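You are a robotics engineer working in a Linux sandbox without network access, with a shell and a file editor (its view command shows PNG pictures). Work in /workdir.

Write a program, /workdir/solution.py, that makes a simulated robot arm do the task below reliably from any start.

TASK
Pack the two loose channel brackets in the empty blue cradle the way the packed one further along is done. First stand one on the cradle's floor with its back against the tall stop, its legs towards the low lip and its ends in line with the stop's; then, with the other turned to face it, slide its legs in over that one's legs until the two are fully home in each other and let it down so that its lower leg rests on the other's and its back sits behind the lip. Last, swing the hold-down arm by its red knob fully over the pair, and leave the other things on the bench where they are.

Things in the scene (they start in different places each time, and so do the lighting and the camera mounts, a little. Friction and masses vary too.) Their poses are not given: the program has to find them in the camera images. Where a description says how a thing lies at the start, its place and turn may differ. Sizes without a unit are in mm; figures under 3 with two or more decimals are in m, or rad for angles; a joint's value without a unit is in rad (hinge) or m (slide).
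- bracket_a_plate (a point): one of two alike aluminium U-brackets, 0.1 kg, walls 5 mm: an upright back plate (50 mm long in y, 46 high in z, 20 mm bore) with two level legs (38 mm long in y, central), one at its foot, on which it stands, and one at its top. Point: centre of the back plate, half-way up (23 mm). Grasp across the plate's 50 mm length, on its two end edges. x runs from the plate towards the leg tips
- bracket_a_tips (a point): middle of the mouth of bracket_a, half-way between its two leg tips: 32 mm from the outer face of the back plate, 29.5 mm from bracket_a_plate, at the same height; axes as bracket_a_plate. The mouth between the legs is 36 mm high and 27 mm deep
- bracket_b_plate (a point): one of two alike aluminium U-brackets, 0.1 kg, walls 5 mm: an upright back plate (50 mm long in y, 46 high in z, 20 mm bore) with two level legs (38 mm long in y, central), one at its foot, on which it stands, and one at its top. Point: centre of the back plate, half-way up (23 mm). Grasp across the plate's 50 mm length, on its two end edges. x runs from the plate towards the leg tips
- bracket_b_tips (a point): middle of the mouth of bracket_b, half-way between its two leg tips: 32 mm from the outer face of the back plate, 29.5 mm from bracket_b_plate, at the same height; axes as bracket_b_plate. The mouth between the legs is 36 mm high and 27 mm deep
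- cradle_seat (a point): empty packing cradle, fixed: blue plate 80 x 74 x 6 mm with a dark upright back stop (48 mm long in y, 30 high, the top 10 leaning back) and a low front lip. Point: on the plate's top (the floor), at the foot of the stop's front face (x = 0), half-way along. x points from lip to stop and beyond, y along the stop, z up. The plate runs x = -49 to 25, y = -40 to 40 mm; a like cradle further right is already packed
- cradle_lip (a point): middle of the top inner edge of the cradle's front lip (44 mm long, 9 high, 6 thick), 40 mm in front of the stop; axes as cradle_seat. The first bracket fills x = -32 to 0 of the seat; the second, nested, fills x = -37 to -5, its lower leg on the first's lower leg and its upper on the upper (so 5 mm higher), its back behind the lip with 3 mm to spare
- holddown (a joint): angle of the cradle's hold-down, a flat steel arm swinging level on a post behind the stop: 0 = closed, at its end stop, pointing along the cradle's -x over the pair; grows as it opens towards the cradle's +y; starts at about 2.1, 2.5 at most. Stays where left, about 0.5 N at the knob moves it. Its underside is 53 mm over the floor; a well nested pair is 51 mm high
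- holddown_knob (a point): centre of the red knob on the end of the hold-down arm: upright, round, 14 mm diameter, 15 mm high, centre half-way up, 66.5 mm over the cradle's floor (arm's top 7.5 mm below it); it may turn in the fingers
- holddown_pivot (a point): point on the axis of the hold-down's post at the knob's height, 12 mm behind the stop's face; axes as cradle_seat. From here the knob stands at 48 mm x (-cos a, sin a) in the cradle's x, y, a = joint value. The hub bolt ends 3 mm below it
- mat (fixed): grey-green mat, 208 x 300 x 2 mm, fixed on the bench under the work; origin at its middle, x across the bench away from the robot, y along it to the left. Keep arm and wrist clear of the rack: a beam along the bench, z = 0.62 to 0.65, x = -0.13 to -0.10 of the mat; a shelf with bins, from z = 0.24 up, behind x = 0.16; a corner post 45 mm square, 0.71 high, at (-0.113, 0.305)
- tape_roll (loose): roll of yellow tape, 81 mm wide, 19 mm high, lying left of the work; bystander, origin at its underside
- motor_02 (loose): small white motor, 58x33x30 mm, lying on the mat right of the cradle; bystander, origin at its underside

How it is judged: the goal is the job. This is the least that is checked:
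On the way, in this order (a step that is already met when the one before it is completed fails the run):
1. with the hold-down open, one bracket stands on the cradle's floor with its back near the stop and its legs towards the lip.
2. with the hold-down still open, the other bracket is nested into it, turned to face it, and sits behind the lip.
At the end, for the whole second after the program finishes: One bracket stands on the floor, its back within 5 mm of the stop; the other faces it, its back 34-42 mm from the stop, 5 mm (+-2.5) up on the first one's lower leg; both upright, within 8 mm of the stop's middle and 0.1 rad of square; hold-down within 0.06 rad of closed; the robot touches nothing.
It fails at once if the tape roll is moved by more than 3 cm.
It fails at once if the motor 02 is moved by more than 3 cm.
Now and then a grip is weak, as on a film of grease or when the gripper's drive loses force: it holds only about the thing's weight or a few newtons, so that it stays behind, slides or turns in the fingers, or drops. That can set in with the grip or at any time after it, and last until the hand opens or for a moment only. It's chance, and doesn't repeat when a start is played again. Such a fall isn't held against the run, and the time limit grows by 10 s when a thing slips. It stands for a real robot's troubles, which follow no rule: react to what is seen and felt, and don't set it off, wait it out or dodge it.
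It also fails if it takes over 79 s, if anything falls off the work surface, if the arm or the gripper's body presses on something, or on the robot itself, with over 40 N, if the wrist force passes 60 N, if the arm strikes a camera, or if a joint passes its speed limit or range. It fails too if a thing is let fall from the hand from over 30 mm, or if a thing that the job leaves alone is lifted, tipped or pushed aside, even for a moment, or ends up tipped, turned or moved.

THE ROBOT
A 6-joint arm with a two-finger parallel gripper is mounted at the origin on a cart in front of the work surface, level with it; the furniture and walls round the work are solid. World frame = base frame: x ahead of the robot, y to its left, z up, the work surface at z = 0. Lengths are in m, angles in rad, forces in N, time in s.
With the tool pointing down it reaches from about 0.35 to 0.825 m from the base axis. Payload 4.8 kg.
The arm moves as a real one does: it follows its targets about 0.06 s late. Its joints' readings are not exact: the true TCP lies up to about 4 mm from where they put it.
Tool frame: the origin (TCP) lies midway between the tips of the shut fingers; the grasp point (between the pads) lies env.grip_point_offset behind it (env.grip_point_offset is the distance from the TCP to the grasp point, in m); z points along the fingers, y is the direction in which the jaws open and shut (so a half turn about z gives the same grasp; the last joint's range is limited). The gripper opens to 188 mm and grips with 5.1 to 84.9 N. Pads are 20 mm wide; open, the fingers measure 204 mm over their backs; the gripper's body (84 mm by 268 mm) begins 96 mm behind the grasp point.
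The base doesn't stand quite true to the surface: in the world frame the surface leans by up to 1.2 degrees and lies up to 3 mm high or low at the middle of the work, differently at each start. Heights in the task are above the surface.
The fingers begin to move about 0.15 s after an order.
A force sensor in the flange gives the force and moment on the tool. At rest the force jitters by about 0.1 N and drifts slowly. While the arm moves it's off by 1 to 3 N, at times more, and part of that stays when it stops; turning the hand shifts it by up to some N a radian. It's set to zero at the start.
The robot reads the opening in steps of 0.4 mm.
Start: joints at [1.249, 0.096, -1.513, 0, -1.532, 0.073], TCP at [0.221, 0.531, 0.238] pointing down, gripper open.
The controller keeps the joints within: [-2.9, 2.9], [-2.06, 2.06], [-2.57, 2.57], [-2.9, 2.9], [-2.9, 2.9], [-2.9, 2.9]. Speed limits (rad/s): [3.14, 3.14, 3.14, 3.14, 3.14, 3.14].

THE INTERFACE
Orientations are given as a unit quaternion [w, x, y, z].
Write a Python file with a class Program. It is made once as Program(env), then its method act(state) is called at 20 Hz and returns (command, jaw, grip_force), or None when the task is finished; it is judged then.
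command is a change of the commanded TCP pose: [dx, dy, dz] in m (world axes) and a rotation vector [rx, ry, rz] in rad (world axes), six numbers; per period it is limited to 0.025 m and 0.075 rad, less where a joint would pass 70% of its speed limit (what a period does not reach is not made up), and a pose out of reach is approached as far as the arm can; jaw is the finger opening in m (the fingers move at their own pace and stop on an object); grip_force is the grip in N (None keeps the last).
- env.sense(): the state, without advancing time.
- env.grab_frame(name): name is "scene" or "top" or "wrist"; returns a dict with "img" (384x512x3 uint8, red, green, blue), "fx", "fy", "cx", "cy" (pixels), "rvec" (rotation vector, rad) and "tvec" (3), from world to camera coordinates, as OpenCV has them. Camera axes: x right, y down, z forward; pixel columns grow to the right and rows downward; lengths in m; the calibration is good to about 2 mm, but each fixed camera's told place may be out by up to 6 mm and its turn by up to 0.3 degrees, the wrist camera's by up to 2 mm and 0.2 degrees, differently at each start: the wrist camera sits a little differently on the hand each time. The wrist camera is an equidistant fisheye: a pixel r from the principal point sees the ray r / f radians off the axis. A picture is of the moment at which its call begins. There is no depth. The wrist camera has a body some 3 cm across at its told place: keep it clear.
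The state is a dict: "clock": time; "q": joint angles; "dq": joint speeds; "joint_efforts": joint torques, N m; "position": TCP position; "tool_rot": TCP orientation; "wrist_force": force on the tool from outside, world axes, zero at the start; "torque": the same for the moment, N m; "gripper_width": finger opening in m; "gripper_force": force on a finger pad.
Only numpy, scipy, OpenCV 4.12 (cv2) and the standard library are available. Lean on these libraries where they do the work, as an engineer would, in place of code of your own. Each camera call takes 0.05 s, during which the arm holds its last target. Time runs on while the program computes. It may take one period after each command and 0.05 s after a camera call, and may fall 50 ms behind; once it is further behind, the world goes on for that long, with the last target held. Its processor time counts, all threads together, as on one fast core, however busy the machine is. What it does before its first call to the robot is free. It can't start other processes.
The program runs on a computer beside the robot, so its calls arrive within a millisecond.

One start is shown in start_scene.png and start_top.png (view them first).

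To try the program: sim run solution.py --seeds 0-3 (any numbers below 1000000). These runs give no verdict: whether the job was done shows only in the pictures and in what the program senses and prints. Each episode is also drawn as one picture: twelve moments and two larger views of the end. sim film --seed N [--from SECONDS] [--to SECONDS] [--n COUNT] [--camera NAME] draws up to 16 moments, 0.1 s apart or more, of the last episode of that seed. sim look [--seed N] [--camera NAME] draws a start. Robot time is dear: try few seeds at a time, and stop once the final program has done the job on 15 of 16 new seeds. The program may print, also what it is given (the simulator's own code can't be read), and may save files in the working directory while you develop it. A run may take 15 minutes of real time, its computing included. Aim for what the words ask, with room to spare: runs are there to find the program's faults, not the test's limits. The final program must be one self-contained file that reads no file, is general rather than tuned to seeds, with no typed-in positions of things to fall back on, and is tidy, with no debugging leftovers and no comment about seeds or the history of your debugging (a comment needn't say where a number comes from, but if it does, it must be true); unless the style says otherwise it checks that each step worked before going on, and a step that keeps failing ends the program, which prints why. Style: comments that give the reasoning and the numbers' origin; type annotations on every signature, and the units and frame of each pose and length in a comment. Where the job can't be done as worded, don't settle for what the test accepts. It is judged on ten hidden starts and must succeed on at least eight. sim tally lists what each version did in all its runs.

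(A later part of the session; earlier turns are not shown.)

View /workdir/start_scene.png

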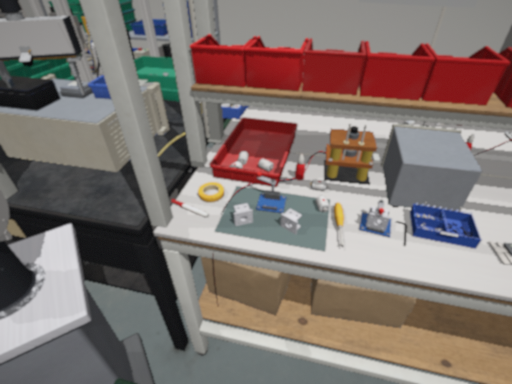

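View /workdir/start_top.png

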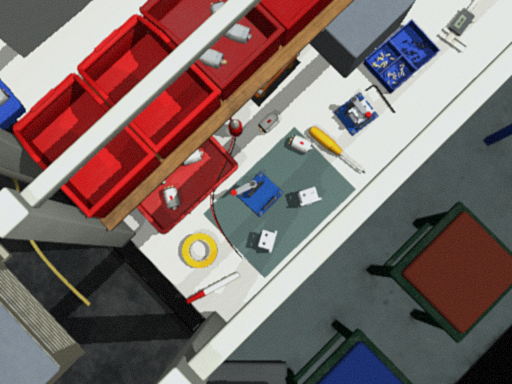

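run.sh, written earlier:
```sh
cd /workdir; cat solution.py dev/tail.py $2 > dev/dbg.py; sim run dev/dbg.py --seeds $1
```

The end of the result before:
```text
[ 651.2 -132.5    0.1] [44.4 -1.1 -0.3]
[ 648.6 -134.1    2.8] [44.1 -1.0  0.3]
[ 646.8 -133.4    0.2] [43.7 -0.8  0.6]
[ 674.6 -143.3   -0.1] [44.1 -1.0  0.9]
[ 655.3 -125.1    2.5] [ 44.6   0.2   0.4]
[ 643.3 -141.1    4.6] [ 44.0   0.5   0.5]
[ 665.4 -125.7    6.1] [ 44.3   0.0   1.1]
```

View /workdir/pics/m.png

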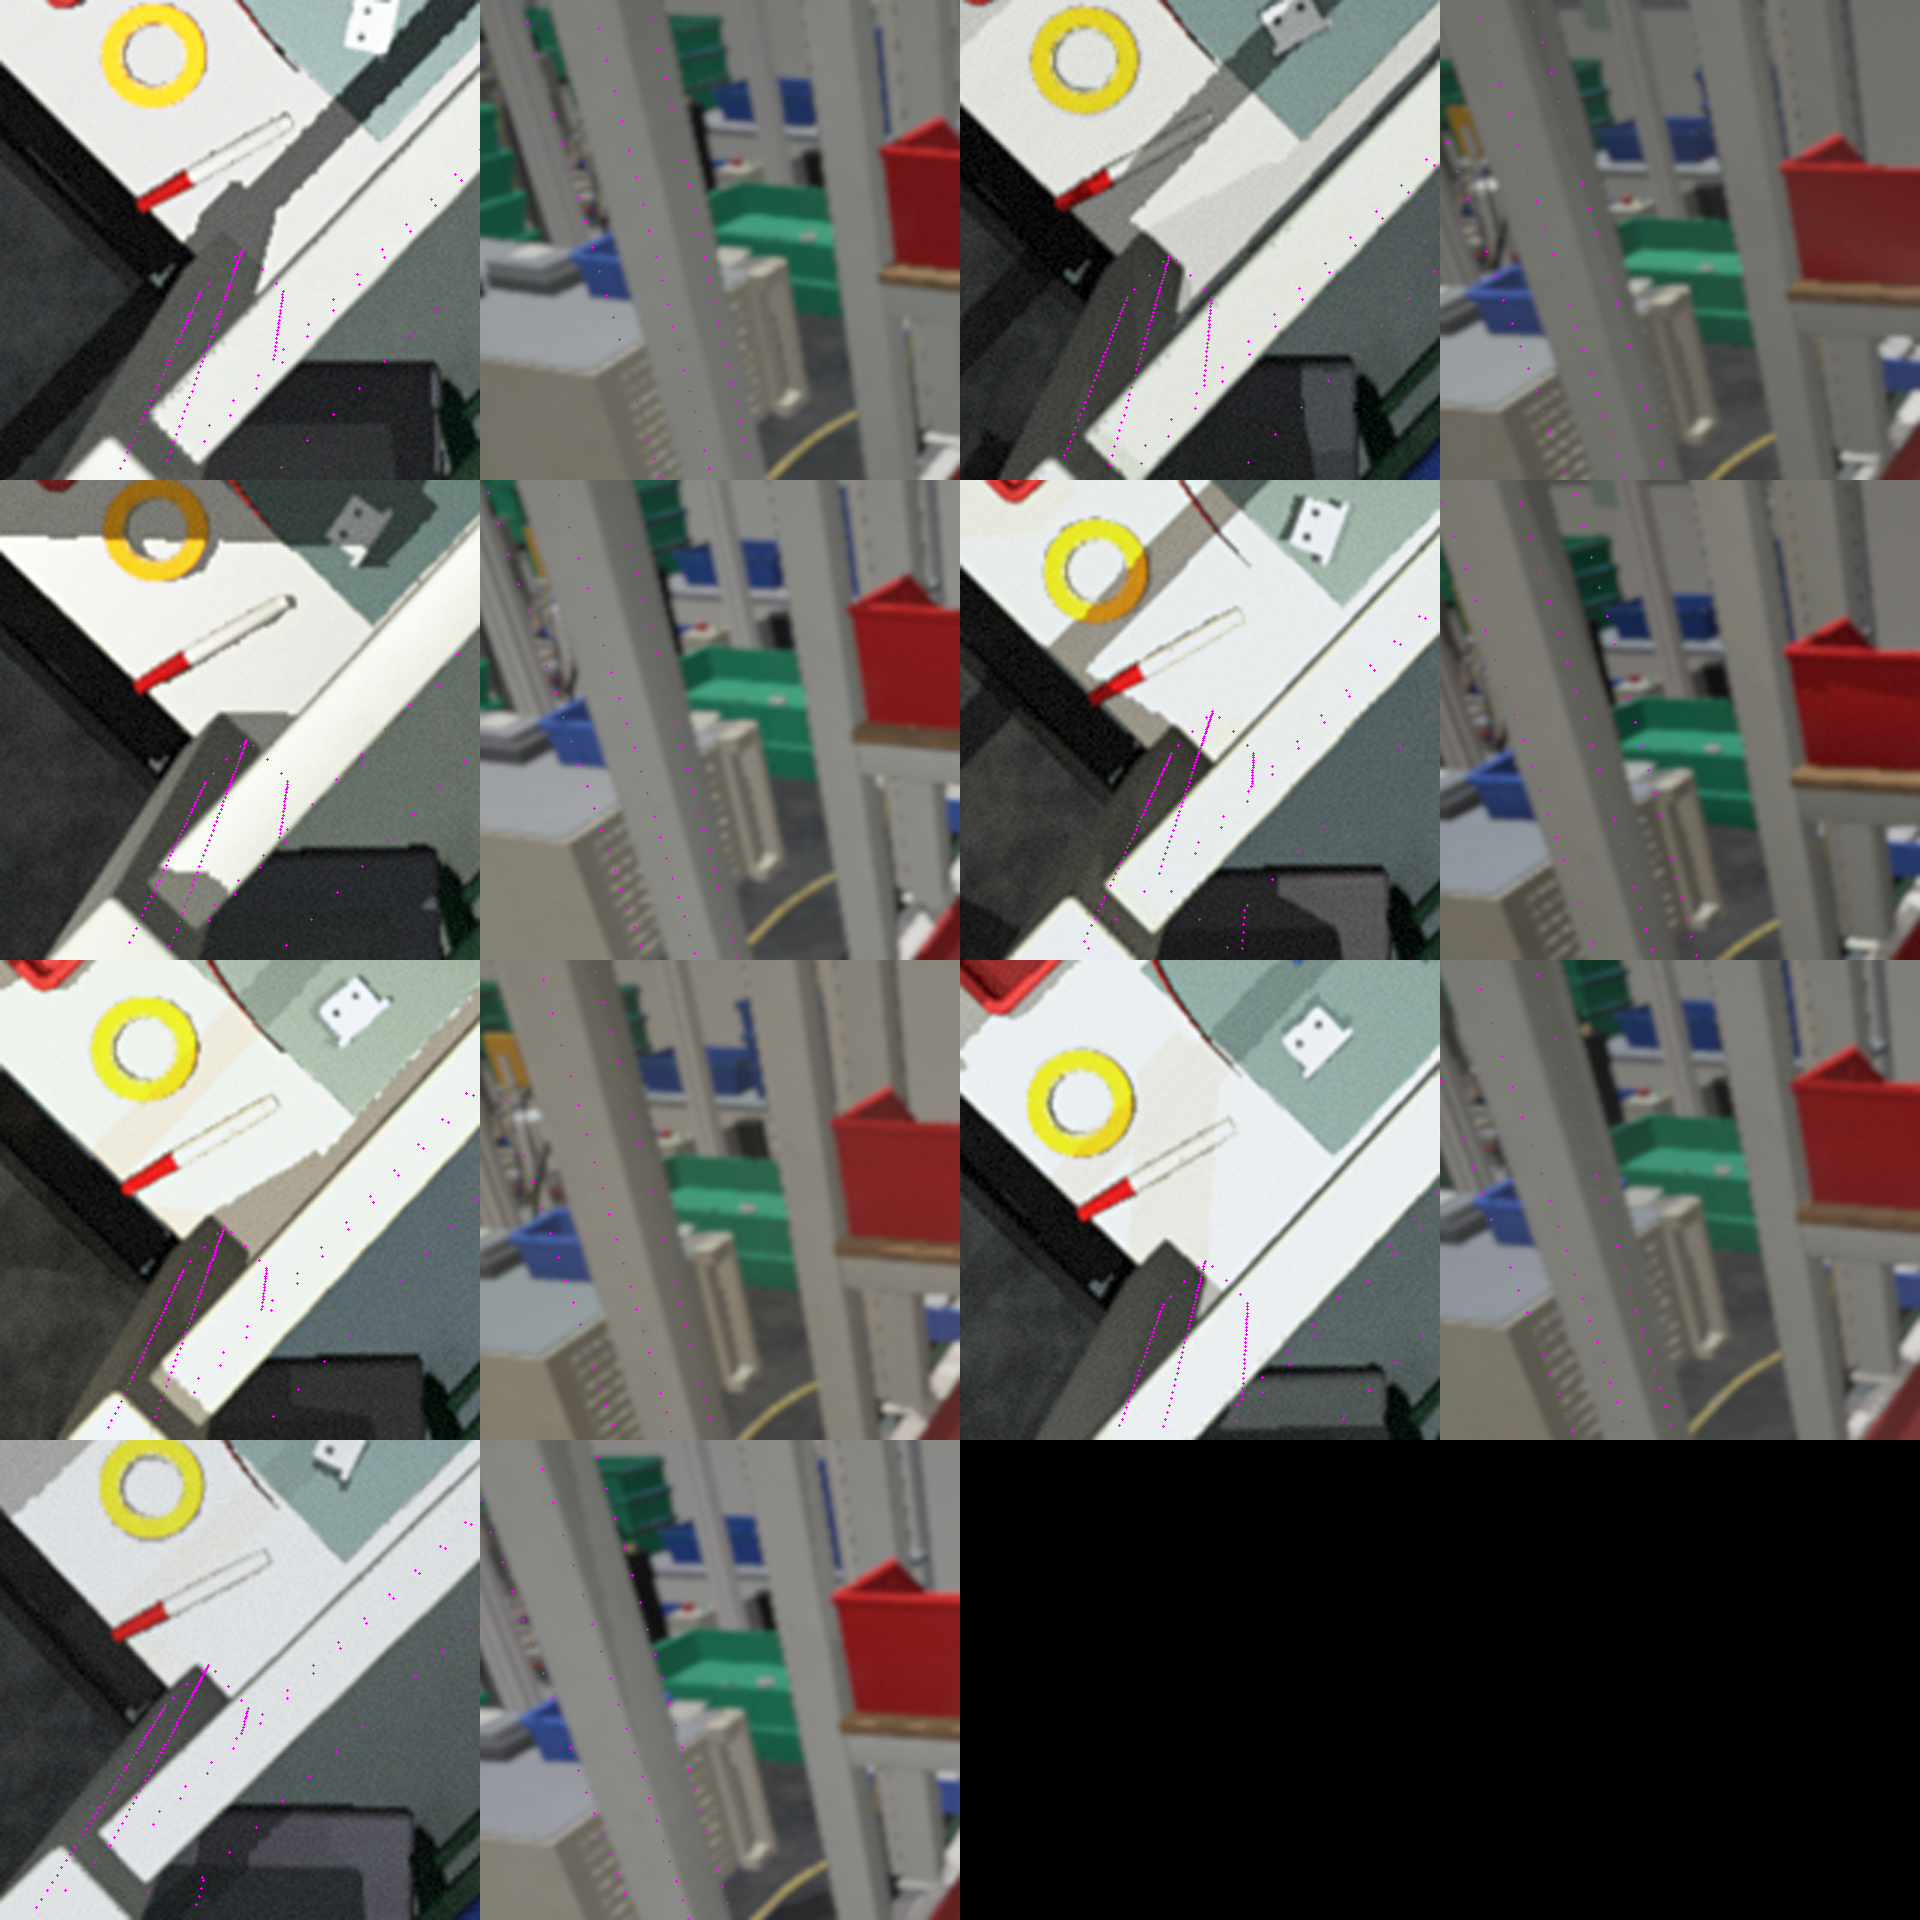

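```bash
cd /workdir; PYTHONPATH=dev python3 - <<'E'
from ed import Ed
with Ed() as e:
    e.between("RACK = boxes_mm(","RACK_MARGIN","")
    e.r("HAND_BODY = Shape(","""# The rack's frame is the mat's as the task describes it; the real mat lies a few cm off that.
RACK = boxes_mm((-135.5, -90.5, 282.5, 327.5, 0, 710),      # corner post
                (-130, -100, -600, 282.5, 620, 650),        # beam
                (160, 600, -600, 400, 240, 1000))           # shelf
POST_AND_BEAM = Shape(RACK[:2], 0.015)
HAND_BODY = Shape(""")
    e.r("def holddown_frame(",'''def find_rack(fixed_views: Sequence[View], mat: Pose) -> Pose:
    """The rack's frame, from its post and beam, searched for up to 4 cm round the mat's."""
    shifts = np.linspace(-0.036, 0.036, 5)
    guesses = [mat @ pose((x, y, 0)) for x in shifts for y in shifts]
    doubt = (0.01, 0.01, 0.002, 0.01, 0.01, 0.01)
    _, rough = best_fit(fixed_views, POST_AND_BEAM, guesses, doubt)
    quality, rack = fit(fixed_views, POST_AND_BEAM, rough, doubt)
    if quality < 0.6 * MIN_SUPPORT:  # grey on grey: fewer of its edges show than other things'
        raise Failure("the rack's post is not to be seen")
    return rack


def holddown_frame(''')
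E
cat > dev/rk.py <<'E'
import sys,time;sys.path[:0]=['/workdir','/workdir/dev']
from jid import *
R=POST_AND_BEAM;out=[];res={}
for f in sorted(glob.glob('data/p2_*'))+['data/arm0.pkl']:
    log,fr=pickle.load(open(f,'rb'))
    F=[View(fr[0][1][n]) for n in('top','scene')]
    m0=find_mat(F);t=time.process_time();mat=find_rack(F,m0);t=time.process_time()-t
    S=np.linspace(-.036,.036,5);A=sorted([fit(F,R,m0@pose((x,y,0)),(.01,.01,.002,.01,.01,.01)) for x in S for y in S],key=lambda a:-a[0])
    print(m0[:2,3]*1e3,mat[:3,3]*1e3,Rotation.from_matrix(mat[:3,:3]).as_euler('ZYX',degrees=True),'post',apply(mat,[-.113,.305,.5])*1e3,[round(support([v],R,mat),2) for v in F],'%.2f'%t)
    print('     ',*[('%.2f'%q,*np.round((apply(T,[-.113,.305,.5])-apply(mat,[-.113,.305,.5]))[:2]*1e3).tolist()) for q,T in A[:8]])
    row=[]
    for v,(x0,y0) in zip(F,[(150,224),(60,0)]):
        im=cv2.resize(v.rgb[y0:y0+160,x0:x0+160,::-1].astype('u1'),None,fx=3,fy=3,interpolation=cv2.INTER_CUBIC)
        P=apply(mat,R.points)
        for u in (v.project(P[v.sees(P,[(R,mat)])])-[x0,y0])*3+1: cv2.circle(im,tuple(u.astype(int)),2,(255,0,255),-1)
        row.append(im)
    out.append(np.hstack(row))
cv2.imwrite('pics/m.png',np.vstack([np.hstack(out[i:i+2]) for i in range(0,8,2)]))
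E
OPENBLAS_NUM_THREADS=1 python3 dev/rk.py
```

View /workdir/pics/m.png

```text
[ 647.6 -132.0] [ 667.9 -113.8   -1.1] [45.2 -0.7 -0.7] post [ 362.8   20.7  493.5] [0.76, 0.55] 0.38
      ('0.76', -0.0, -1.0) ('0.70', 31.0, -34.0) ('0.68', -24.0, 23.0) ('0.67', 21.0, -24.0) ('0.62', -13.0, 10.0) ('0.52', 2.0, 19.0) ('0.50', -34.0, -16.0) ('0.48', -25.0, -25.0)
[ 646.6 -129.5] [ 670.9 -108.5   -1.1] [45.2 -1.3  0.1] post [ 367.9   17.6  497.0] [0.57, 0.64] 0.37
      ('0.58', 0.0, -0.0) ('0.50', 2.0, 13.0) ('0.45', 10.0, -10.0) ('0.45', -31.0, 29.0) ('0.44', 2.0, 14.0) ('0.43', 35.0, -18.0) ('0.41', 20.0, -23.0) ('0.40', -21.0, 36.0)
[ 642.6 -127.8] [ 669.2 -103.5    0.1] [45.1 -0.8  0.2] post [ 369.4   25.5  499.4] [0.73, 0.67] 0.41
      ('0.70', -0.0, 2.0) ('0.69', 0.0, 2.0) ('0.66', 0.0, -3.0) ('0.65', 0.0, -5.0) ('0.62', 32.0, -33.0) ('0.60', -24.0, 20.0) ('0.56', 20.0, -26.0) ('0.53', -39.0, 34.0)
[ 670.2 -139.5] [ 669.2 -109.9    2.0] [44.8 -0.6  0.8] post [ 375.7   18.1  505.3] [0.83, 0.64] 0.38
      ('0.81', 0.0, -0.0) ('0.71', 32.0, -35.0) ('0.67', 20.0, -24.0) ('0.64', 12.0, -16.0) ('0.62', -13.0, 12.0) ('0.50', 4.0, 33.0) ('0.48', -5.0, -43.0) ('0.47', -27.0, -22.0)
[ 655.8 -120.6] [ 673.7 -117.8   -2.6] [44.9  0.3 -0.2] post [ 379.2   21.9  497.0] [0.77, 0.7] 0.42
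      ('0.77', 0.0, 1.0) ('0.71', -0.0, -0.0) ('0.62', -32.0, 32.0) ('0.59', -23.0, 23.0) ('0.53', 19.0, -20.0) ('0.50', 2.0, 14.0) ('0.41', -29.0, -14.0) ('0.39', -6.0, -40.0)
[ 637.5 -133.7] [ 663.5 -107.9   -2.7] [ 44.7   0.7   0.6] post [ 376.6   29.8  501.8] [0.84, 0.61] 0.37
      ('0.81', -0.0, 0.0) ('0.78', -0.0, 1.0) ('0.73', -32.0, 32.0) ('0.70', 22.0, -21.0) ('0.69', -20.0, 21.0) ('0.39', -32.0, -9.0) ('0.38', -21.0, -18.0) ('0.34', -7.0, -31.0)
[ 666.1 -117.9] [ 669.4 -111.4    1.3] [ 45.2   0.5   0.8] post [ 381.3   21.4  506.4] [0.82, 0.64] 0.39
      ('0.79', -0.0, 1.0) ('0.72', 32.0, -30.0) ('0.68', -14.0, 13.0) ('0.67', 9.0, -9.0) ('0.66', -29.0, 27.0) ('0.52', -34.0, -13.0) ('0.49', -29.0, -17.0) ('0.48', -2.0, -44.0)
[ 652.9 -121.6] [ 670.7 -108.4   -2.8] [44.8 -0.4  0.2] post [ 374.3   24.4  497.5] [0.84, 0.43] 0.38
      ('0.75', 0.0, 0.0) ('0.73', 23.0, -22.0) ('0.68', 13.0, -12.0) ('0.65', -14.0, 14.0) ('0.64', -31.0, 29.0) ('0.40', -2.0, -47.0) ('0.39', -17.0, -33.0) ('0.39', -37.0, -12.0)
```

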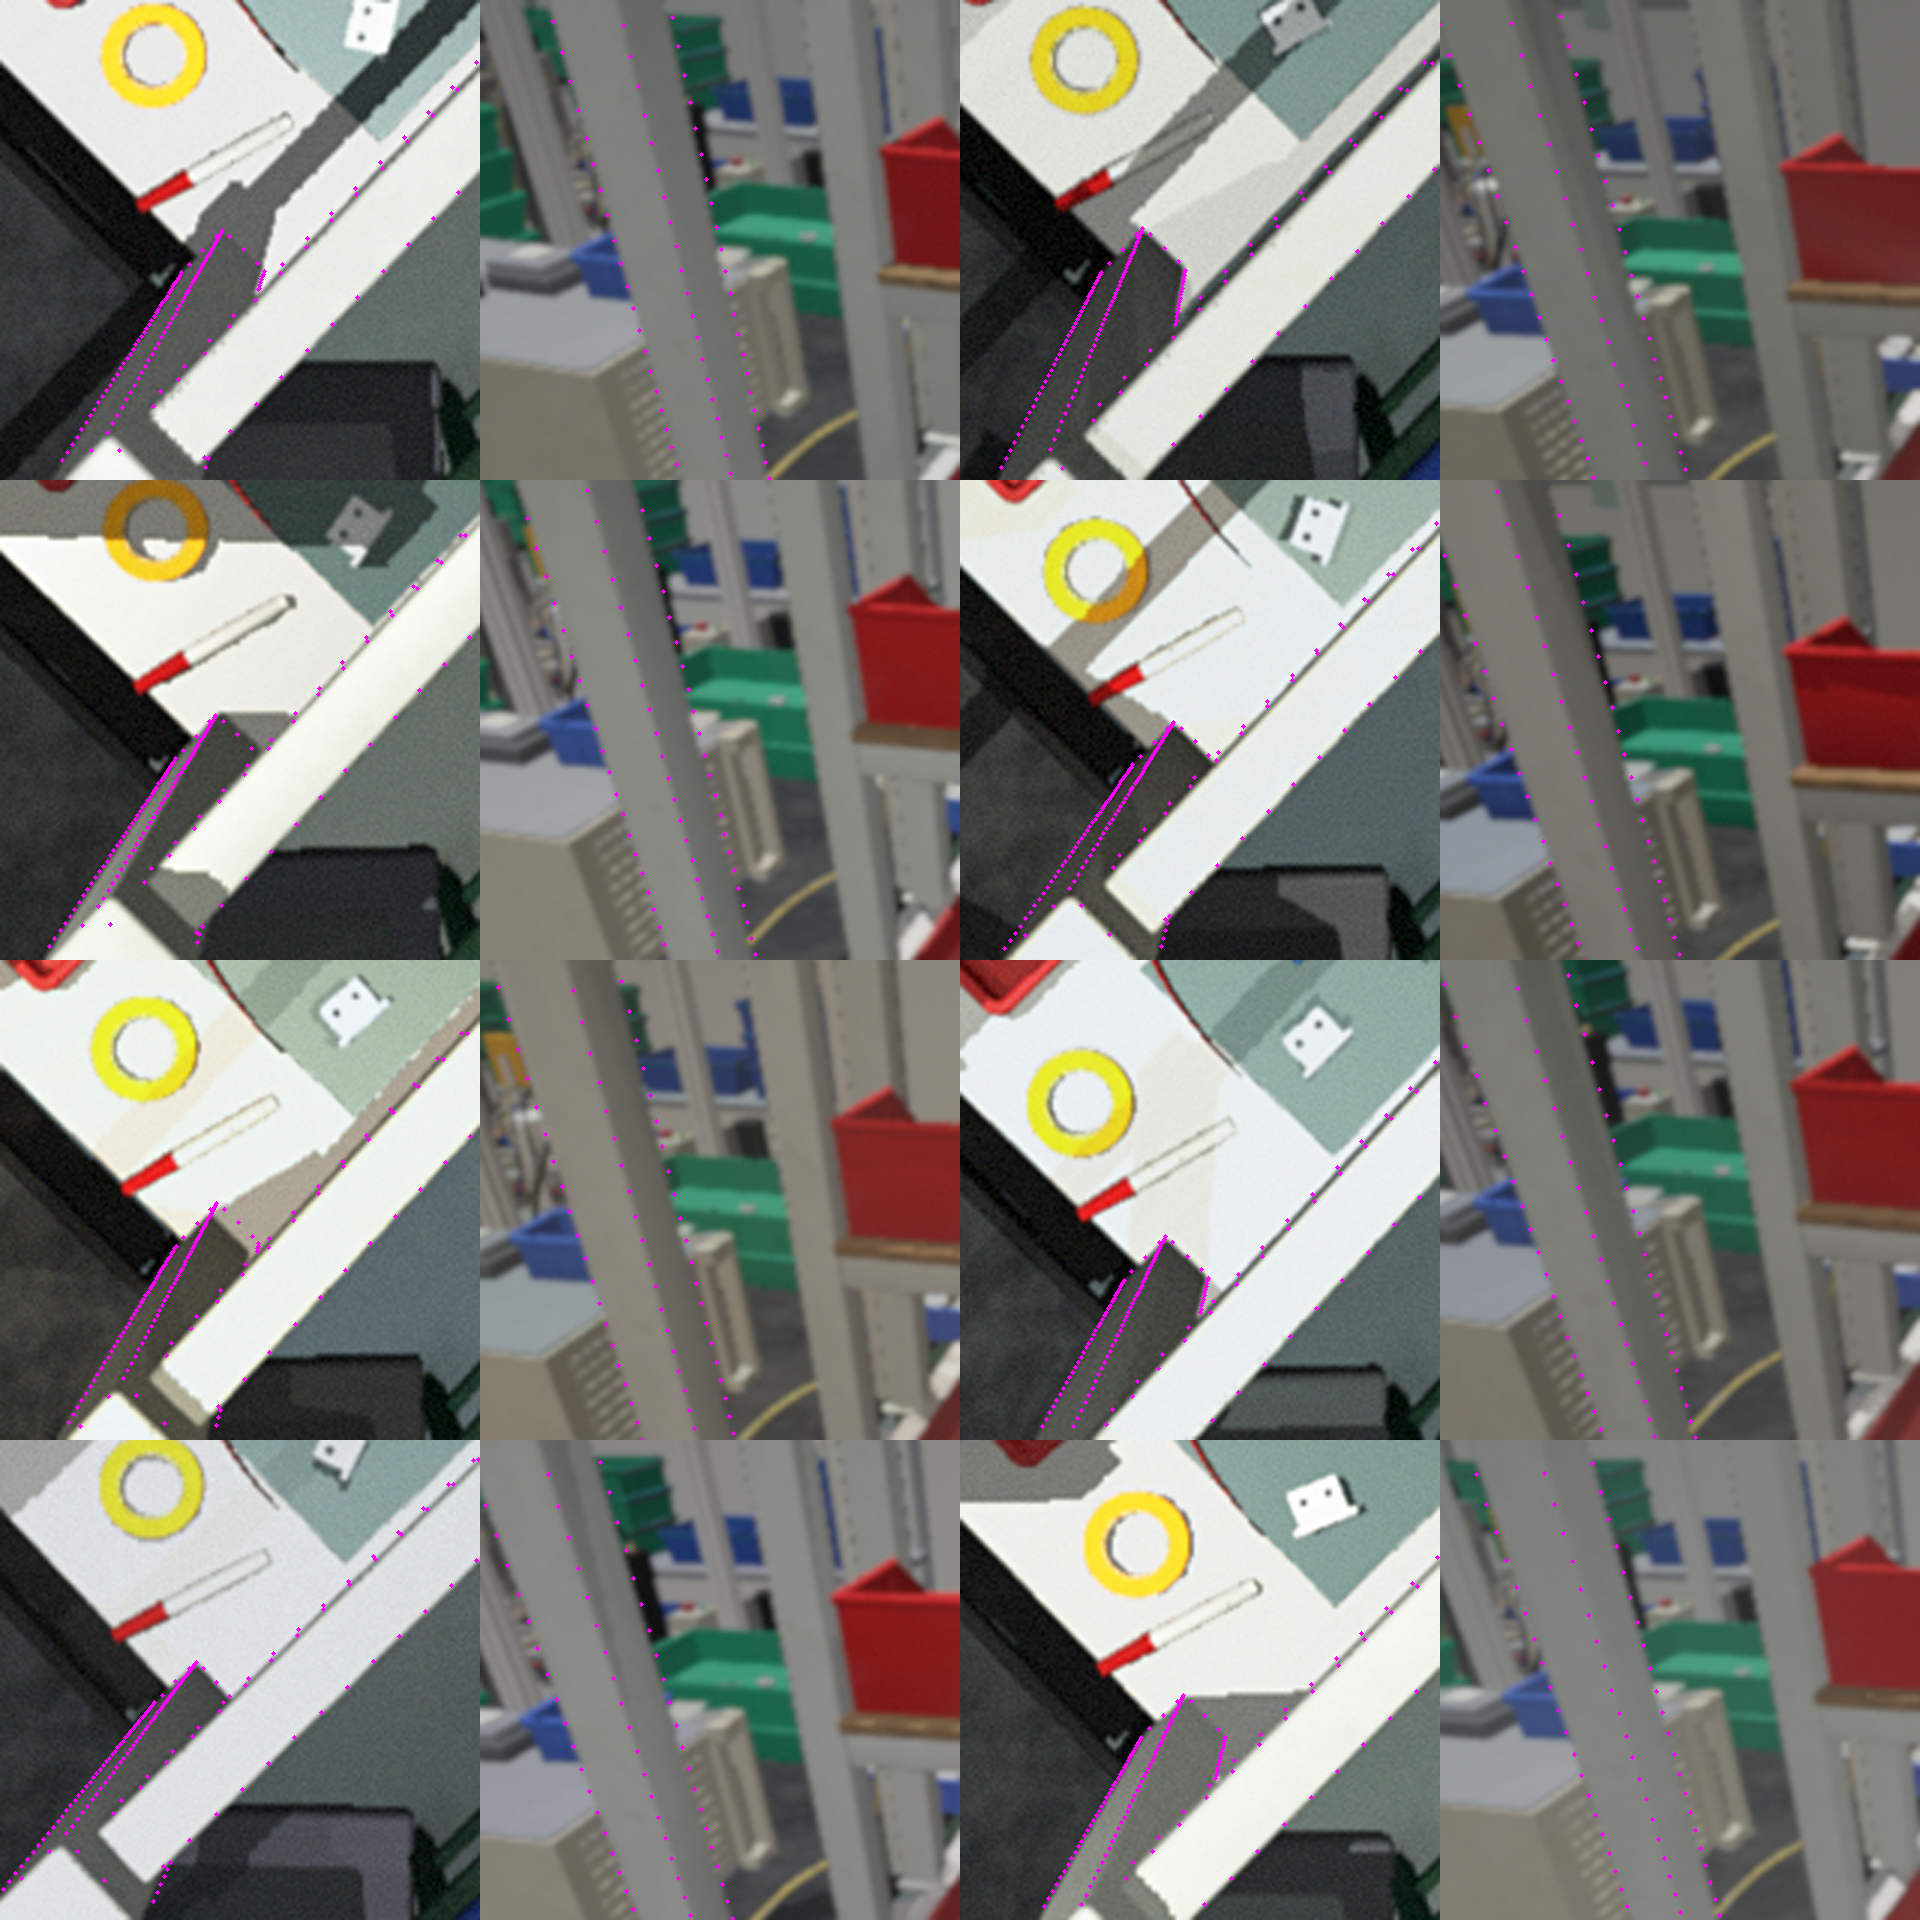

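```bash
cd /workdir; PYTHONPATH=dev python3 - <<'E'
from ed import Ed
with Ed() as e:
    e.r("POST_AND_BEAM = Shape(RACK[:2], 0.015)","POST, POST_AND_BEAM = Shape(RACK[:1], 0.008), Shape(RACK[:2], 0.015)")
    e.between('''    """The rack's frame, from''',"\n\ndef holddown_frame",'''    """The rack's frame, searched for up to 5 cm round the mat's: the beam first, then the post."""
    doubt = (0.01, 0.01, 0.002, 0.01, 0.01, 0.01)
    _, beam = best_fit(fixed_views, POST_AND_BEAM,
                       [mat @ pose((x, 0, 0)) for x in np.linspace(-0.05, 0.05, 9)], doubt)
    across = (inv(mat) @ beam @ [-0.115, 0, 0.65, 1])[0] + 0.115
    racks = [fit(fixed_views, POST_AND_BEAM, mat @ pose((across, y, 0)), doubt)[1]
             for y in np.linspace(-0.05, 0.05, 13)]
    scores = [support(fixed_views, POST, rack, [(POST_AND_BEAM, rack)]) for rack in racks]
    if max(scores) < 0.3:  # grey on grey: fewer of its edges show than other things'
        raise Failure("the rack's post is not to be seen")
    return racks[int(np.argmax(scores))]
''')
    e.r("def reachable(tools: Array, mat: Pose,","def reachable(tools: Array, rack: Pose,")
    e.r("apply(inv(mat), points.reshape(-1, 3)), RACK","apply(inv(rack), points.reshape(-1, 3)), RACK")
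    e.r("def __init__(self, mat: Pose, cradle: Pose) -> None:\n        self.mat, self.cradle = mat, cradle","def __init__(self, rack: Pose, mat: Pose, cradle: Pose) -> None:\n        self.rack, self.mat, self.cradle = rack, mat, cradle")
    e.r("[1:], self.mat, reserve)","[1:], self.rack, reserve)")
    e.r("reachable(tools, self.mat) & reachable(hovers, self.mat)","reachable(tools, self.rack) & reachable(hovers, self.rack)")
    e.r("self.hover(seat)]), self.mat)","self.hover(seat)]), self.rack)")
    e.r("hovers]), self.bench.mat)","hovers]), self.bench.rack)")
    e.between('        mat = find_mat([View',"        bench = self.bench",'''        fixed_views = [View(self.env.grab_frame(name)) for name in ("top", "scene")]
        mat = find_mat(fixed_views)
        rack = find_rack(fixed_views, mat)
        yield from self.pass_post(rack)
        yield from self.survey(rack, mat)
''')
    e.r("def pass_post(self, mat: Pose)","def pass_post(self, rack: Pose)");e.r("apply(mat, RACK[0]","apply(rack, RACK[0]")
    e.r("def survey(self, mat: Pose)","def survey(self, rack: Pose, mat: Pose)");e.r("Bench(mat, cradle)","Bench(rack, mat, cradle)")
    e.r("errors of the mat's pose and of the arm","errors of the rack's pose and of the arm")
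    e.r("and 40 mm are to spare","and 55 mm are to spare");e.r("- 0.162","- 0.177")
E
cat > dev/rk2.py <<'E'
import sys,time,re;sys.path[:0]=['/workdir','/workdir/dev']
from jid import *
import solution as S
_s=S.support;SC=[]
def sp(v,sh,r,o=()):
    q=_s(v,sh,r,o)
    if sh is POST:SC.append((q,apply(r,[-.113,.305,.5])))
    return q
S.support=sp;RK={}
for f in sorted(glob.glob('data/p2_*'))+['data/arm0.pkl']+glob.glob('data/p0*')+glob.glob('data/r_*.pkl'):
    D=pickle.load(open(f,'rb'))
    F=[View(D[n]) for n in('top','scene')] if 'p0' in f else [View(D['views'][i][0]) for i in (0,1)] if '/r_' in f else [View(D[1][0][1][n]) for n in('top','scene')]
    m0=find_mat(F);SC.clear();r=find_rack(F,m0);p=apply(r,[-.113,.305,.5]);RK[int(m0[0,3]*1e3)]=r
    print(m0[:2,3]*1e3,r[:2,3]*1e3,p*1e3,'best %.2f rival %.2f'%(max(q for q,_ in SC),max(q for q,x in SC if norm(x-p)>.008)))
def ikq(T,q):
    for _ in range(8): q=q+np.linalg.solve(jac(q),difference(T,fk(q)))
    return q
def corners(q,mat):
    F=pose((0,0,.2439),q[0])@pose(pitch=q[1])@pose((0,0,.3863),0,-q[1]);z=apply(inv(mat),F[:3,3])[2]
    return apply(inv(F)@mat,[[-.1355,.3275,z],[-.1355,.2825,z]])[:,:2].ravel()*1e3
def P(l):
    v=np.array(re.search(r'\[(.*?)\]',l)[1].split(),float);return pose(v[:3]/1e3,*np.radians(v[3:]))
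if len(sys.argv)>1:
  for n,k in(('1f266bf5',670),('8a148146',637)):
    l=open('data/r_%s.txt'%n).readlines();mat=P(l[0]);b=Bench(RK[k],mat,P(l[1]));G=mat@P(l[2])@P(l[4]);q=np.array([-.45,.1,-1.8,.5,-1.1,-1.4])
    for i,g in enumerate(along([mat@leaning((-.085,.03,.12),0,.4),b.hover(G),G],20)):
        q=ikq(g,q)
        if i in(16,17,18,19,25,30):print(n,i,corners(q,RK[k]))
  for k in RK:
    if 657<k<661:print('seed1',corners([-.2867,.8175],RK[k]))
E
OPENBLAS_NUM_THREADS=1 python3 dev/rk2.py 1
```

```text
[ 647.6 -132.0] [ 666.6 -114.9] [ 362.8   19.7  494.6] best 0.66 rival 0.32
[ 646.6 -129.5] [ 669.8 -110.7] [ 367.9   16.6  497.5] best 0.61 rival 0.41
[ 642.6 -127.8] [ 666.6 -112.5] [ 369.5   22.8  497.6] best 0.69 rival 0.42
[ 670.2 -139.5] [ 669.3 -110.7] [ 375.7   18.1  504.1] best 0.70 rival 0.39
[ 655.8 -120.6] [ 673.7 -117.4] [ 379.2   22.0  498.3] best 0.67 rival 0.36
[ 637.5 -133.7] [ 664.3 -107.3] [ 376.5   30.3  502.7] best 0.74 rival 0.30
[ 666.1 -117.9] [ 670.0 -111.1] [ 381.1   21.8  505.3] best 0.70 rival 0.36
[ 652.9 -121.6] [ 670.6 -108.8] [ 374.4   24.4  498.9] best 0.54 rival 0.24
[ 653.2 -125.0] [ 685.0 -108.6] [ 389.5   23.3  498.8] best 0.34 rival 0.31
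[ 652.9 -121.6] [ 670.8 -109.3] [ 374.7   24.3  499.0] best 0.54 rival 0.28
[ 647.7 -132.0] [ 660.4 -122.1] [ 362.5   18.0  497.6] best 0.38 rival 0.28
[ 666.1 -117.9] [ 670.2 -111.3] [ 381.1   21.8  505.2] best 0.70 rival 0.36
1f266bf5 16 [  49.5  158.5   91.6  142.6]
1f266bf5 17 [  40.0  155.9   81.9  139.6]
1f266bf5 18 [  30.7  153.1   72.5  136.5]
1f266bf5 19 [  21.6  150.3   63.3  133.2]
1f266bf5 25 [  22.1  149.2   63.7  132.0]
1f266bf5 30 [  22.1  148.2   63.6  130.8]
8a148146 16 [  57.9  164.8   99.6  148.0]
8a148146 17 [  48.4  161.2   89.9  143.9]
8a148146 18 [  39.3  157.4   80.6  139.6]
8a148146 19 [  30.7  153.4   71.8  135.1]
8a148146 25 [  31.3  152.7   72.4  134.3]
8a148146 30 [  31.4  152.0   72.4  133.4]
```

```bash
cd /workdir; PYTHONPATH=dev python3 - <<'E'
from ed import Ed
with Ed() as e:
    e.between("    doubt = (0.01, 0.01, 0.002","    scores = [support",'''    doubt, reaches = (0.01, 0.01, 0.002, 0.015, 0.015, 0.01), (8, 5, 3, 2)
    _, rough = best_fit(fixed_views, POST_AND_BEAM,
                        [mat @ pose((x, 0, 0)) for x in np.linspace(-0.06, 0.06, 13)], doubt)
    # That leaves open the shift along the beam, and the rack's lean under it.
    beam = np.array([-0.115, 0, 0.65])  # rack frame: middle of its top
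    across = apply(inv(mat) @ rough, beam)[0]
    racks = [fit(fixed_views, POST_AND_BEAM, mat @ pose((across, y, beam[2]), pitch=pitch) @ pose(-beam),
                 doubt, reaches=reaches)[1]
             for y in np.linspace(-0.05, 0.05, 11) for pitch in (-0.012, 0.012)]
''')
    e.r("up to 5 cm round","up to 6 cm round")
    e.r("if max(scores) < 0.3:","if max(scores) < 0.35:")
    e.between("ELBOW_RADIUS, ELBOW_LEFT","CAMERA = ","""# The elbow's drive sticks out to the left, where no camera shows it.  It passes the post at
# 47 mm from its axis but not at 30; its length is unknown, and taken amply.
ELBOW_RADIUS, ELBOW_LENGTH = 0.047, 0.24
""")
    e.between("    drum = np.stack","    # Joint 6 ends",'''    drive = np.linspace(elbow, elbow + ELBOW_LENGTH * np.cross(up, outward), 9, axis=1)
    gaps = gap(links) - LINK_RADIUS, gap(drive) - ELBOW_RADIUS, gap(hand)
    clear = np.min(gaps, axis=0) > RACK_MARGIN + reserve
''')
E
python3 - <<'E'
s=open('/workdir/dev/mc.py').read()
s=s.replace("mat=pose((U(.635,.68),U(-.145,-.118),0),U(.75,.8),U(-.02,.02),U(-.02,.02))","rack=pose((U(.665,.673),U(-.116,-.107),0),.785,U(-.02,.02),U(-.02,.02));mat=rack@pose((U(-.045,0),U(-.03,.015),0),U(-.025,0))").replace("Bench(mat,","Bench(rack,mat,")
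open('/workdir/dev/mc.py','w').write(s)
E
export OPENBLAS_NUM_THREADS=1; python3 dev/rk2.py & python3 dev/dry.py all 200 20 > /tmp/a; wait; cat /tmp/a
```

```text
[ 647.6 -132.0] [ 667.9 -113.5] [ 362.7   21.3  495.7] best 0.72 rival 0.34
[ 646.6 -129.5] [ 669.7 -110.4] [ 367.9   17.5  496.0] best 0.62 rival 0.44
[ 642.6 -127.8] [ 666.7 -112.8] [ 369.3   22.9  496.0] best 0.70 rival 0.40
[ 670.2 -139.5] [ 669.5 -110.1] [ 375.7   18.2  505.4] best 0.70 rival 0.62
[ 655.8 -120.6] [ 673.3 -118.1] [ 379.2   21.7  497.0] best 0.68 rival 0.36
[ 637.5 -133.7] [ 664.5 -107.1] [ 376.6   30.4  503.8] best 0.73 rival 0.40
[ 666.1 -117.9] [ 670.3 -111.1] [ 381.2   21.8  506.5] best 0.71 rival 0.33
[ 652.9 -121.6] [ 670.4 -108.9] [ 374.7   24.0  497.8] best 0.57 rival 0.27
[ 653.2 -125.0] [673.5 -95.8] [ 384.2   30.0  506.5] best 0.63 rival 0.35
[ 652.9 -121.6] [ 670.3 -108.8] [ 374.6   24.2  497.8] best 0.58 rival 0.28
[ 647.7 -132.0] [ 668.2 -113.6] [ 362.8   21.4  495.7] best 0.72 rival 0.28
[ 666.1 -117.9] [ 670.1 -110.9] [ 381.2   21.9  506.6] best 0.71 rival 0.37
35.9 cpu 0.2 [ 41.4  89.8] [(0, 0.032), 'h8/3', (0, 0.05), 'h20/3', (1, 0.05), 'h20/3'] 
39.7 cpu 0.1 [ 39.1  89.9] [(0, 0.05), 'h8/3', (0, 0.05), 'h20/3', (1, 0.05), 'h20/3'] 
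39.7 cpu 0.1 [ 36.4  89.8] [(0, 0.05), 'h7/3', (0, 0.05), 'h20/3', (1, 0.05), 'h20/3'] 
39.5 cpu 0.2 [ 37.0  89.3] [(0, 0.05), 'h19/3', (0, 0.05), 'h19/3', (1, 0.05), 'h19/3'] 
40.6 cpu 0.2 [ 30.2  89.9] [(0, 0.05), 'h8/3', (0, 0.05), 'h19/3', (1, 0.05), 'h19/3'] 
39.3 cpu 0.2 [ 38.1  89.7] [(0, 0.05), 'h8/3', (0, 0.05), 'h20/3', (1, 0.05), 'h20/3'] 
38.7 cpu 0.3 [ 37.1  89.0] [(0, 0.05), 'h8/3', (0, 0.05), 'h20/3', (1, 0.05), 'h19/3'] 
46.0 cpu 0.3 [ 29.6  89.9] [(0, 0.05), 'h7/3', (0, 0.05), 'h19/3', (1, 0.032), 'h8/3', (1, 0.05), 'h19/3'] 
37.6 cpu 0.2 [ 47.1  90.0] [(0, 0.05), 'h8/3', (0, 0.05), 'h19/3', (1, 0.05), 'h19/3'] 
38.6 cpu 0.2 [ 39.9  89.6] [(0, 0.05), 'h8/3', (0, 0.05), 'h19/3', (1, 0.05), 'h19/3'] 
39.0 cpu 0.1 [ 37.8  90.0] [(0, 0.05), 'h8/3', (0, 0.05), 'h20/3', (1, 0.05), 'h20/3'] 
40.2 cpu 0.2 [ 30.7  90.0] [(0, 0.05), 'h7/3', (0, 0.05), 'h19/3', (1, 0.05), 'h19/3'] 
39.1 cpu 0.1 [ 34.0  90.0] [(0, 0.05), 'h8/3', (0, 0.05), 'h19/3', (1, 0.05), 'h19/3'] 
39.4 cpu 0.1 [ 39.9  89.8] [(0, 0.05), 'h8/3', (0, 0.05), 'h19/3', (1, 0.05), 'h19/3'] 
39.0 cpu 0.1 [ 45.0  89.9] [(0, 0.05), 'h7/3', (0, 0.05), 'h19/3', (1, 0.05), 'h19/3'] 
39.9 cpu 0.2 [ 34.8  88.7] [(0, 0.05), 'h8/4', (0, 0.05), 'h19/3', (1, 0.05), 'h19/3'] 
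41.0 cpu 0.3 [ 45.7  89.7] [(0, 0.05), 'h8/4', (0, 0.05), 'h19/3', (1, 0.05), 'h20/3'] 
36.1 cpu 0.2 [ 37.2  89.1] [(0, 0.032), 'h8/3', (0, 0.05), 'h20/3', (1, 0.05), 'h20/3'] 
40.4 cpu 0.2 [ 40.1  89.9] [(0, 0.05), 'h8/4', (0, 0.05), 'h20/3', (1, 0.05), 'h20/3'] 
39.1 cpu 0.1 [ 32.9  90.0] [(0, 0.05), 'h8/3', (0, 0.05), 'h19/3', (1, 0.05), 'h19/3'] 
all fails 0 of 200 time [ 35.5  39.2  40.2  48.2]
```

```bash
cd /workdir; mkdir -p old; mv data/r_* old/; bash dev/run.sh 4,5,7,8 | grep -v drawn; grep -E "feel|MISFIT|HOLDD|##|pick [01]" data/r_*.txt | cut -c8-
```

```text
seed 4: ran (1.74 s, 0.34 s of it while the program computed)
  peaks (forces smoothed over 0.04 s; joint_speed as a share of its limit): {'wrist_N': 0.13, 'joint_speed': 0.0}
  printed:
    Traceback (most recent call last):
      File "/workdir/dev/dbg.py", line 1214, in act
        try: c=_P0.act(self,st)
               ~~~~~~~^^^^^^^^^
      File "/workdir/dev/dbg.py", line 860, in act
        return next(self.steps, None)
      File "/workdir/dev/dbg.py", line 868, in job
        rack = find_rack(fixed_views, mat)
      File "/workdir/dev/dbg.py", line 416, in find_rack
        _, rough = best_fit(fixed_views, POST_AND_BEAM,
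                   ~~~~~~~~^^^^^^^^^^^^^^^^^^^^^^^^^^^^
      File "/workdir/dev/dbg.py", line 1181, in g
        n=[k for k in('MAT','CRADLE','BRACKET','HOLDDOWN') if globals()[k] is shape][0]
          ~~~~~~~~~~~~~~~~~~~~~~~~~~~~~~~~~~~~~~~~~~~~~~~~~~~~~~~~~~~~~~~~~~~~~~~~~~^^^
    IndexError: list index out of range
    
    log 8a148146
seed 5: ran (1.77 s, 0.38 s of it while the program computed)
  peaks (forces smoothed over 0.04 s; joint_speed as a share of its limit): {'wrist_N': 0.03, 'joint_speed': 0.0}
  printed:
    Traceback (most recent call last):
      File "/workdir/dev/dbg.py", line 1214, in act
        try: c=_P0.act(self,st)
               ~~~~~~~^^^^^^^^^
      File "/workdir/dev/dbg.py", line 860, in act
        return next(self.steps, None)
      File "/workdir/dev/dbg.py", line 868, in job
        rack = find_rack(fixed_views, mat)
      File "/workdir/dev/dbg.py", line 416, in find_rack
        _, rough = best_fit(fixed_views, POST_AND_BEAM,
                   ~~~~~~~~^^^^^^^^^^^^^^^^^^^^^^^^^^^^
      File "/workdir/dev/dbg.py", line 1181, in g
        n=[k for k in('MAT','CRADLE','BRACKET','HOLDDOWN') if globals()[k] is shape][0]
          ~~~~~~~~~~~~~~~~~~~~~~~~~~~~~~~~~~~~~~~~~~~~~~~~~~~~~~~~~~~~~~~~~~~~~~~~~~^^^
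    IndexError: list index out of range
    
    log 1f266bf5
seed 7: ran (1.77 s, 0.38 s of it while the program computed)
  peaks (forces smoothed over 0.04 s; joint_speed as a share of its limit): {'wrist_N': 0.03, 'joint_speed': 0.0}
  printed:
    Traceback (most recent call last):
      File "/workdir/dev/dbg.py", line 1214, in act
        try: c=_P0.act(self,st)
               ~~~~~~~^^^^^^^^^
      File "/workdir/dev/dbg.py", line 860, in act
        return next(self.steps, None)
      File "/workdir/dev/dbg.py", line 868, in job
        rack = find_rack(fixed_views, mat)
      File "/workdir/dev/dbg.py", line 416, in find_rack
        _, rough = best_fit(fixed_views, POST_AND_BEAM,
                   ~~~~~~~~^^^^^^^^^^^^^^^^^^^^^^^^^^^^
      File "/workdir/dev/dbg.py", line 1181, in g
        n=[k for k in('MAT','CRADLE','BRACKET','HOLDDOWN') if globals()[k] is shape][0]
          ~~~~~~~~~~~~~~~~~~~~~~~~~~~~~~~~~~~~~~~~~~~~~~~~~~~~~~~~~~~~~~~~~~~~~~~~~~^^^
    IndexError: list index out of range
    
    log ce409f4f
seed 8: ran (1.76 s, 0.36 s of it while the program computed)
  peaks (forces smoothed over 0.04 s; joint_speed as a share of its limit): {'wrist_N': 0.03, 'joint_speed': 0.0}
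  printed:
    Traceback (most recent call last):
      File "/workdir/dev/dbg.py", line 1214, in act
        try: c=_P0.act(self,st)
               ~~~~~~~^^^^^^^^^
      File "/workdir/dev/dbg.py", line 860, in act
        return next(self.steps, None)
      File "/workdir/dev/dbg.py", line 868, in job
        rack = find_rack(fixed_views, mat)
      File "/workdir/dev/dbg.py", line 416, in find_rack
        _, rough = best_fit(fixed_views, POST_AND_BEAM,
                   ~~~~~~~~^^^^^^^^^^^^^^^^^^^^^^^^^^^^
      File "/workdir/dev/dbg.py", line 1181, in g
        n=[k for k in('MAT','CRADLE','BRACKET','HOLDDOWN') if globals()[k] is shape][0]
          ~~~~~~~~~~~~~~~~~~~~~~~~~~~~~~~~~~~~~~~~~~~~~~~~~~~~~~~~~~~~~~~~~~~~~~~~~~^^^
    IndexError: list index out of range
    
    log a52b529c
4 run
```

```bash
cd /workdir; sed -i "s/'<genexpr>','find_mat'/'<genexpr>','find_mat','find_rack'/" dev/tail.py; bash dev/run.sh 4,5,7,8 | grep -v drawn | head -60; grep -E "feel|MISFIT|HOLDD|##|pick [01]" data/r_*.txt | cut -c8-
```

```text
seed 4: ran (53.07 s, 1.57 s of it while the program computed)
  peaks (forces smoothed over 0.04 s; joint_speed as a share of its limit): {'wrist_N': 10.95, 'joint_speed': 0.6}
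  printed:
     51.6 Done: the pair is nested and the hold-down closed.
    log 8a148146
    [ 0.7 -0.3  0.2 -0.   2.9  1. ] [ 0.5 -1.8  0.5  0.  -1.1 -1.7]
seed 5: ran (54.93 s, 1.68 s of it while the program computed)
  peaks (forces smoothed over 0.04 s; joint_speed as a share of its limit): {'wrist_N': 8.77, 'joint_speed': 0.61}
  printed:
     25.3 Bracket 1: the grip feels weak; gripping again.
     53.4 Done: the pair is nested and the hold-down closed.
    log 1f266bf5
    [ 1.  -0.7  0.2  0.   7.2 -0.1] [ 0.9 -0.6  0.4  0.   5.8  1.8]
seed 7: ran (54.34 s, 1.69 s of it while the program computed)
  peaks (forces smoothed over 0.04 s; joint_speed as a share of its limit): {'wrist_N': 9.09, 'joint_speed': 0.61}
  printed:
     24.9 Bracket 1: the grip feels weak; gripping again.
     52.8 Done: the pair is nested and the hold-down closed.
    log ce409f4f
    [ 0.8 -0.3  0.1  0.   5.4 -6.6] [ 0.5 -0.2  0.6  0.   6.1 -2.2]
seed 8: ran (58.3 s, 1.9 s of it while the program computed)
  peaks (forces smoothed over 0.04 s; joint_speed as a share of its limit): {'wrist_N': 13.85, 'joint_speed': 0.6}
  printed:
     56.7 Done: the pair is nested and the hold-down closed.
    log a52b529c
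    [ 0.8 -0.8  0.1 -0.   1.6 -3.9] [ 0.4 -1.   0.5  0.  -5.6 -4. ]
4 run
1f266bf5.txt:  8.9 pick 0 [  0.   -0.    1.5   0.    0.  180. ] 0.05
1f266bf5.txt: 18.4 feel [ 0.  0. -1.] free 5.0+7.0 went 8.3 True peak 4.3
1f266bf5.txt: 19.6 pick 0 [ -3.6   0.    8.3 180.  -32.1 180. ] 0.05
1f266bf5.txt: 25.3 ## Bracket 1: the grip feels weak; gripping again.
1f266bf5.txt: 30.4 feel [0.8 0.5 0. ] free 1.0+5.5 went 4.7 True peak 4.6
1f266bf5.txt: 31.7 feel [ 0.  0. -1.] free 3.0+5.0 went 5.8 True peak 9.5
1f266bf5.txt: 33.1 MISFIT 0 [ 0.1 -0.9  0.2  0.  15.6 -3.6]
1f266bf5.txt: 33.1 pick 1 [  6.1  -0.   -0.7   0.  -32.1 180. ] 0.05
1f266bf5.txt: 41.3 feel [0.8 0.5 0. ] free 44.0+5.5 went 47.7 True peak 6.0
1f266bf5.txt: 42.6 feel [ 0.  0. -1.] free 7.0+5.0 went 9.0 True peak 6.4
1f266bf5.txt: 44.0 MISFIT 1 [ 0.6 -0.6  0.6 -0.  -0.1 -0.6]
1f266bf5.txt: 44.3 v19 close_holddown HOLDDOWN 0.64 [  66.1   15.9    6.  -130.2    0.     0. ] d 
1f266bf5.txt: 45.4 v20 swing_knob HOLDDOWN 0.70 [  66.    16.8    6.  -129.1    0.     0. ] d 
1f266bf5.txt: 52.3 feel [ 0.5 -0.8 -0. ] free 0.0+7.0 went 7.8 True peak 5.5
1f266bf5.txt: 53.4 v21 close_holddown HOLDDOWN 0.59 [ 66.5  17.6   6.  -11.2   0.    0. ] d 
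1f266bf5.txt: 53.4 ## Done: the pair is nested and the hold-down closed.
8a148146.txt:  8.7 pick 0 [  0.   -0.    1.5   0.    0.  180. ] 0.05
8a148146.txt: 18.1 feel [-0.  0. -1.] free 5.0+7.0 went 8.2 True peak 5.1
8a148146.txt: 19.3 pick 0 [ -3.6   0.    8.3 180.  -32.1 180. ] 0.05
8a148146.txt: 29.0 feel [ 0.8  0.6 -0. ] free 1.0+5.5 went 8.5 False peak 1.2
8a148146.txt: 30.3 feel [-0.  0. -1.] free 3.0+5.0 went 8.7 False peak 3.4
8a148146.txt: 31.7 MISFIT 0 [-2.9 -0.7  0.6 -0.  -6.6  3.3]
8a148146.txt: 31.7 pick 1 [  6.1  -0.   -0.7   0.  -32.1 180. ] 0.05
8a148146.txt: 39.0 feel [ 0.8  0.6 -0. ] free 44.0+5.5 went 47.0 True peak 4.2
8a148146.txt: 40.5 feel [-0.  0. -1.] free 7.0+5.0 went 8.5 True peak 7.8
8a148146.txt: 41.9 MISFIT 1 [ 0.3 -1.9  0.7 -0.  -6.5  2. ]
8a148146.txt: 42.2 v18 close_holddown HOLDDOWN 0.59 [  73.3   16.     6.  -133.9    0.     0. ] d 
8a148146.txt: 43.2 v19 swing_knob HOLDDOWN 0.62 [  73.    16.4    6.  -133.8    0.     0. ] d 
8a148146.txt: 50.5 feel [ 0.6 -0.8 -0. ] free 0.0+7.0 went 5.7 True peak 8.6
8a148146.txt: 51.6 v20 close_holddown HOLDDOWN 0.62 [73.4 17.3  6.  -8.7  0.   0. ] d 
8a148146.txt: 51.6 ## Done: the pair is nested and the hold-down closed.
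a52b529c.txt:  8.9 pick 0 [  0.   -0.    1.5   0.    0.  180. ] 0.05
a52b529c.txt: 18.2 feel [-0.  0. -1.] free 5.0+7.0 went 8.6 True peak 4.9
a52b529c.txt: 19.4 pick 0 [ -3.6   0.    8.3 180.  -32.1 180. ] 0.05
a52b529c.txt: 29.4 feel [ 0.7  0.7 -0. ] free 1.0+5.5 went 5.8 True peak 5.8
a52b529c.txt: 30.7 feel [-0.  0. -1.] free 3.0+5.0 went 4.9 True peak 7.6
a52b529c.txt: 32.0 MISFIT 0 [-0.3 -1.5  0.4  0.  12.2 -2.2]
a52b529c.txt: 32.0 pick 1 [  6.1  -0.   -0.7   0.  -32.1 180. ] 0.05
a52b529c.txt: 39.7 feel [ 0.8  0.7 -0. ] free 44.0+5.5 went 48.9 True peak 4.9
a52b529c.txt: 41.0 feel [-0.  0. -1.] free 7.0+5.0 went 8.9 True peak 6.4
a52b529c.txt: 42.4 MISFIT 1 [ 0.6 -0.9  0.5 -0.  -2.2 -4.4]
a52b529c.txt: 42.7 v18 close_holddown HOLDDOWN 0.62 [  75.6   18.6    6.  -123.3    0.     0. ] d 
a52b529c.txt: 43.7 v19 swing_knob HOLDDOWN 0.66 [  75.4   19.3    6.  -122.3    0.     0. ] d 
a52b529c.txt: 51.0 feel [ 0.7 -0.7 -0. ] free 0.0+7.0 went 7.8 False peak 13.3
a52b529c.txt: 52.1 v20 close_holddown HOLDDOWN 0.66 [75.9 18.5  6.  -7.   0.   0. ] d 
a52b529c.txt: 53.4 v21 swing_knob HOLDDOWN 0.72 [75.5 18.7  6.  -7.   0.   0. ] d 
a52b529c.txt: 55.6 feel [ 0.7 -0.8 -0. ] free 0.0+7.0 went 3.1 True peak 14.4
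a52b529c.txt: 56.7 v22 close_holddown HOLDDOWN 0.69 [75.7 18.6  6.  -3.9  0.   0. ] d 
a52b529c.txt: 56.7 ## Done: the pair is nested and the hold-down closed.
ce409f4f.txt:  9.0 pick 0 [  0.   -0.    1.5   0.    0.  180. ] 0.05
ce409f4f.txt: 18.0 feel [ 0.  0. -1.] free 5.0+7.0 went 2.7 True peak 10.8
ce409f4f.txt: 19.1 pick 0 [ -3.6   0.    8.3 180.  -32.1 180. ] 0.05
ce409f4f.txt: 24.9 ## Bracket 1: the grip feels weak; gripping again.
ce409f4f.txt: 30.3 feel [0.6 0.8 0. ] free 1.0+5.5 went 4.8 True peak 6.2
ce409f4f.txt: 31.4 feel [ 0.  0. -1.] free 3.0+5.0 went 5.3 True peak 6.7
ce409f4f.txt: 32.7 MISFIT 0 [-0.1 -0.6  0.5  0.   9.1  0.9]
ce409f4f.txt: 32.7 pick 1 [  6.1  -0.   -0.7   0.  -32.1 180. ] 0.05
ce409f4f.txt: 40.6 feel [0.6 0.8 0. ] free 44.0+5.5 went 47.7 True peak 3.9
ce409f4f.txt: 41.9 feel [ 0.  0. -1.] free 7.0+5.0 went 9.4 True peak 5.5
ce409f4f.txt: 43.3 MISFIT 1 [ 0.5 -0.3  0.5  0.   4.6  1.1]
ce409f4f.txt: 43.6 v19 close_holddown HOLDDOWN 0.62 [  69.3   41.9    6.  -115.8    0.     0. ] d 
ce409f4f.txt: 44.6 v20 swing_knob HOLDDOWN 0.64 [  69.1   42.4    6.  -114.9    0.     0. ] d 
ce409f4f.txt: 51.7 feel [ 0.8 -0.6 -0. ] free 0.0+7.0 went 6.6 False peak 5.3
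ce409f4f.txt: 52.8 v21 close_holddown HOLDDOWN 0.59 [69.7 42.   6.   7.   0.   0. ] d 
ce409f4f.txt: 52.8 ## Done: the pair is nested and the hold-down closed.
```

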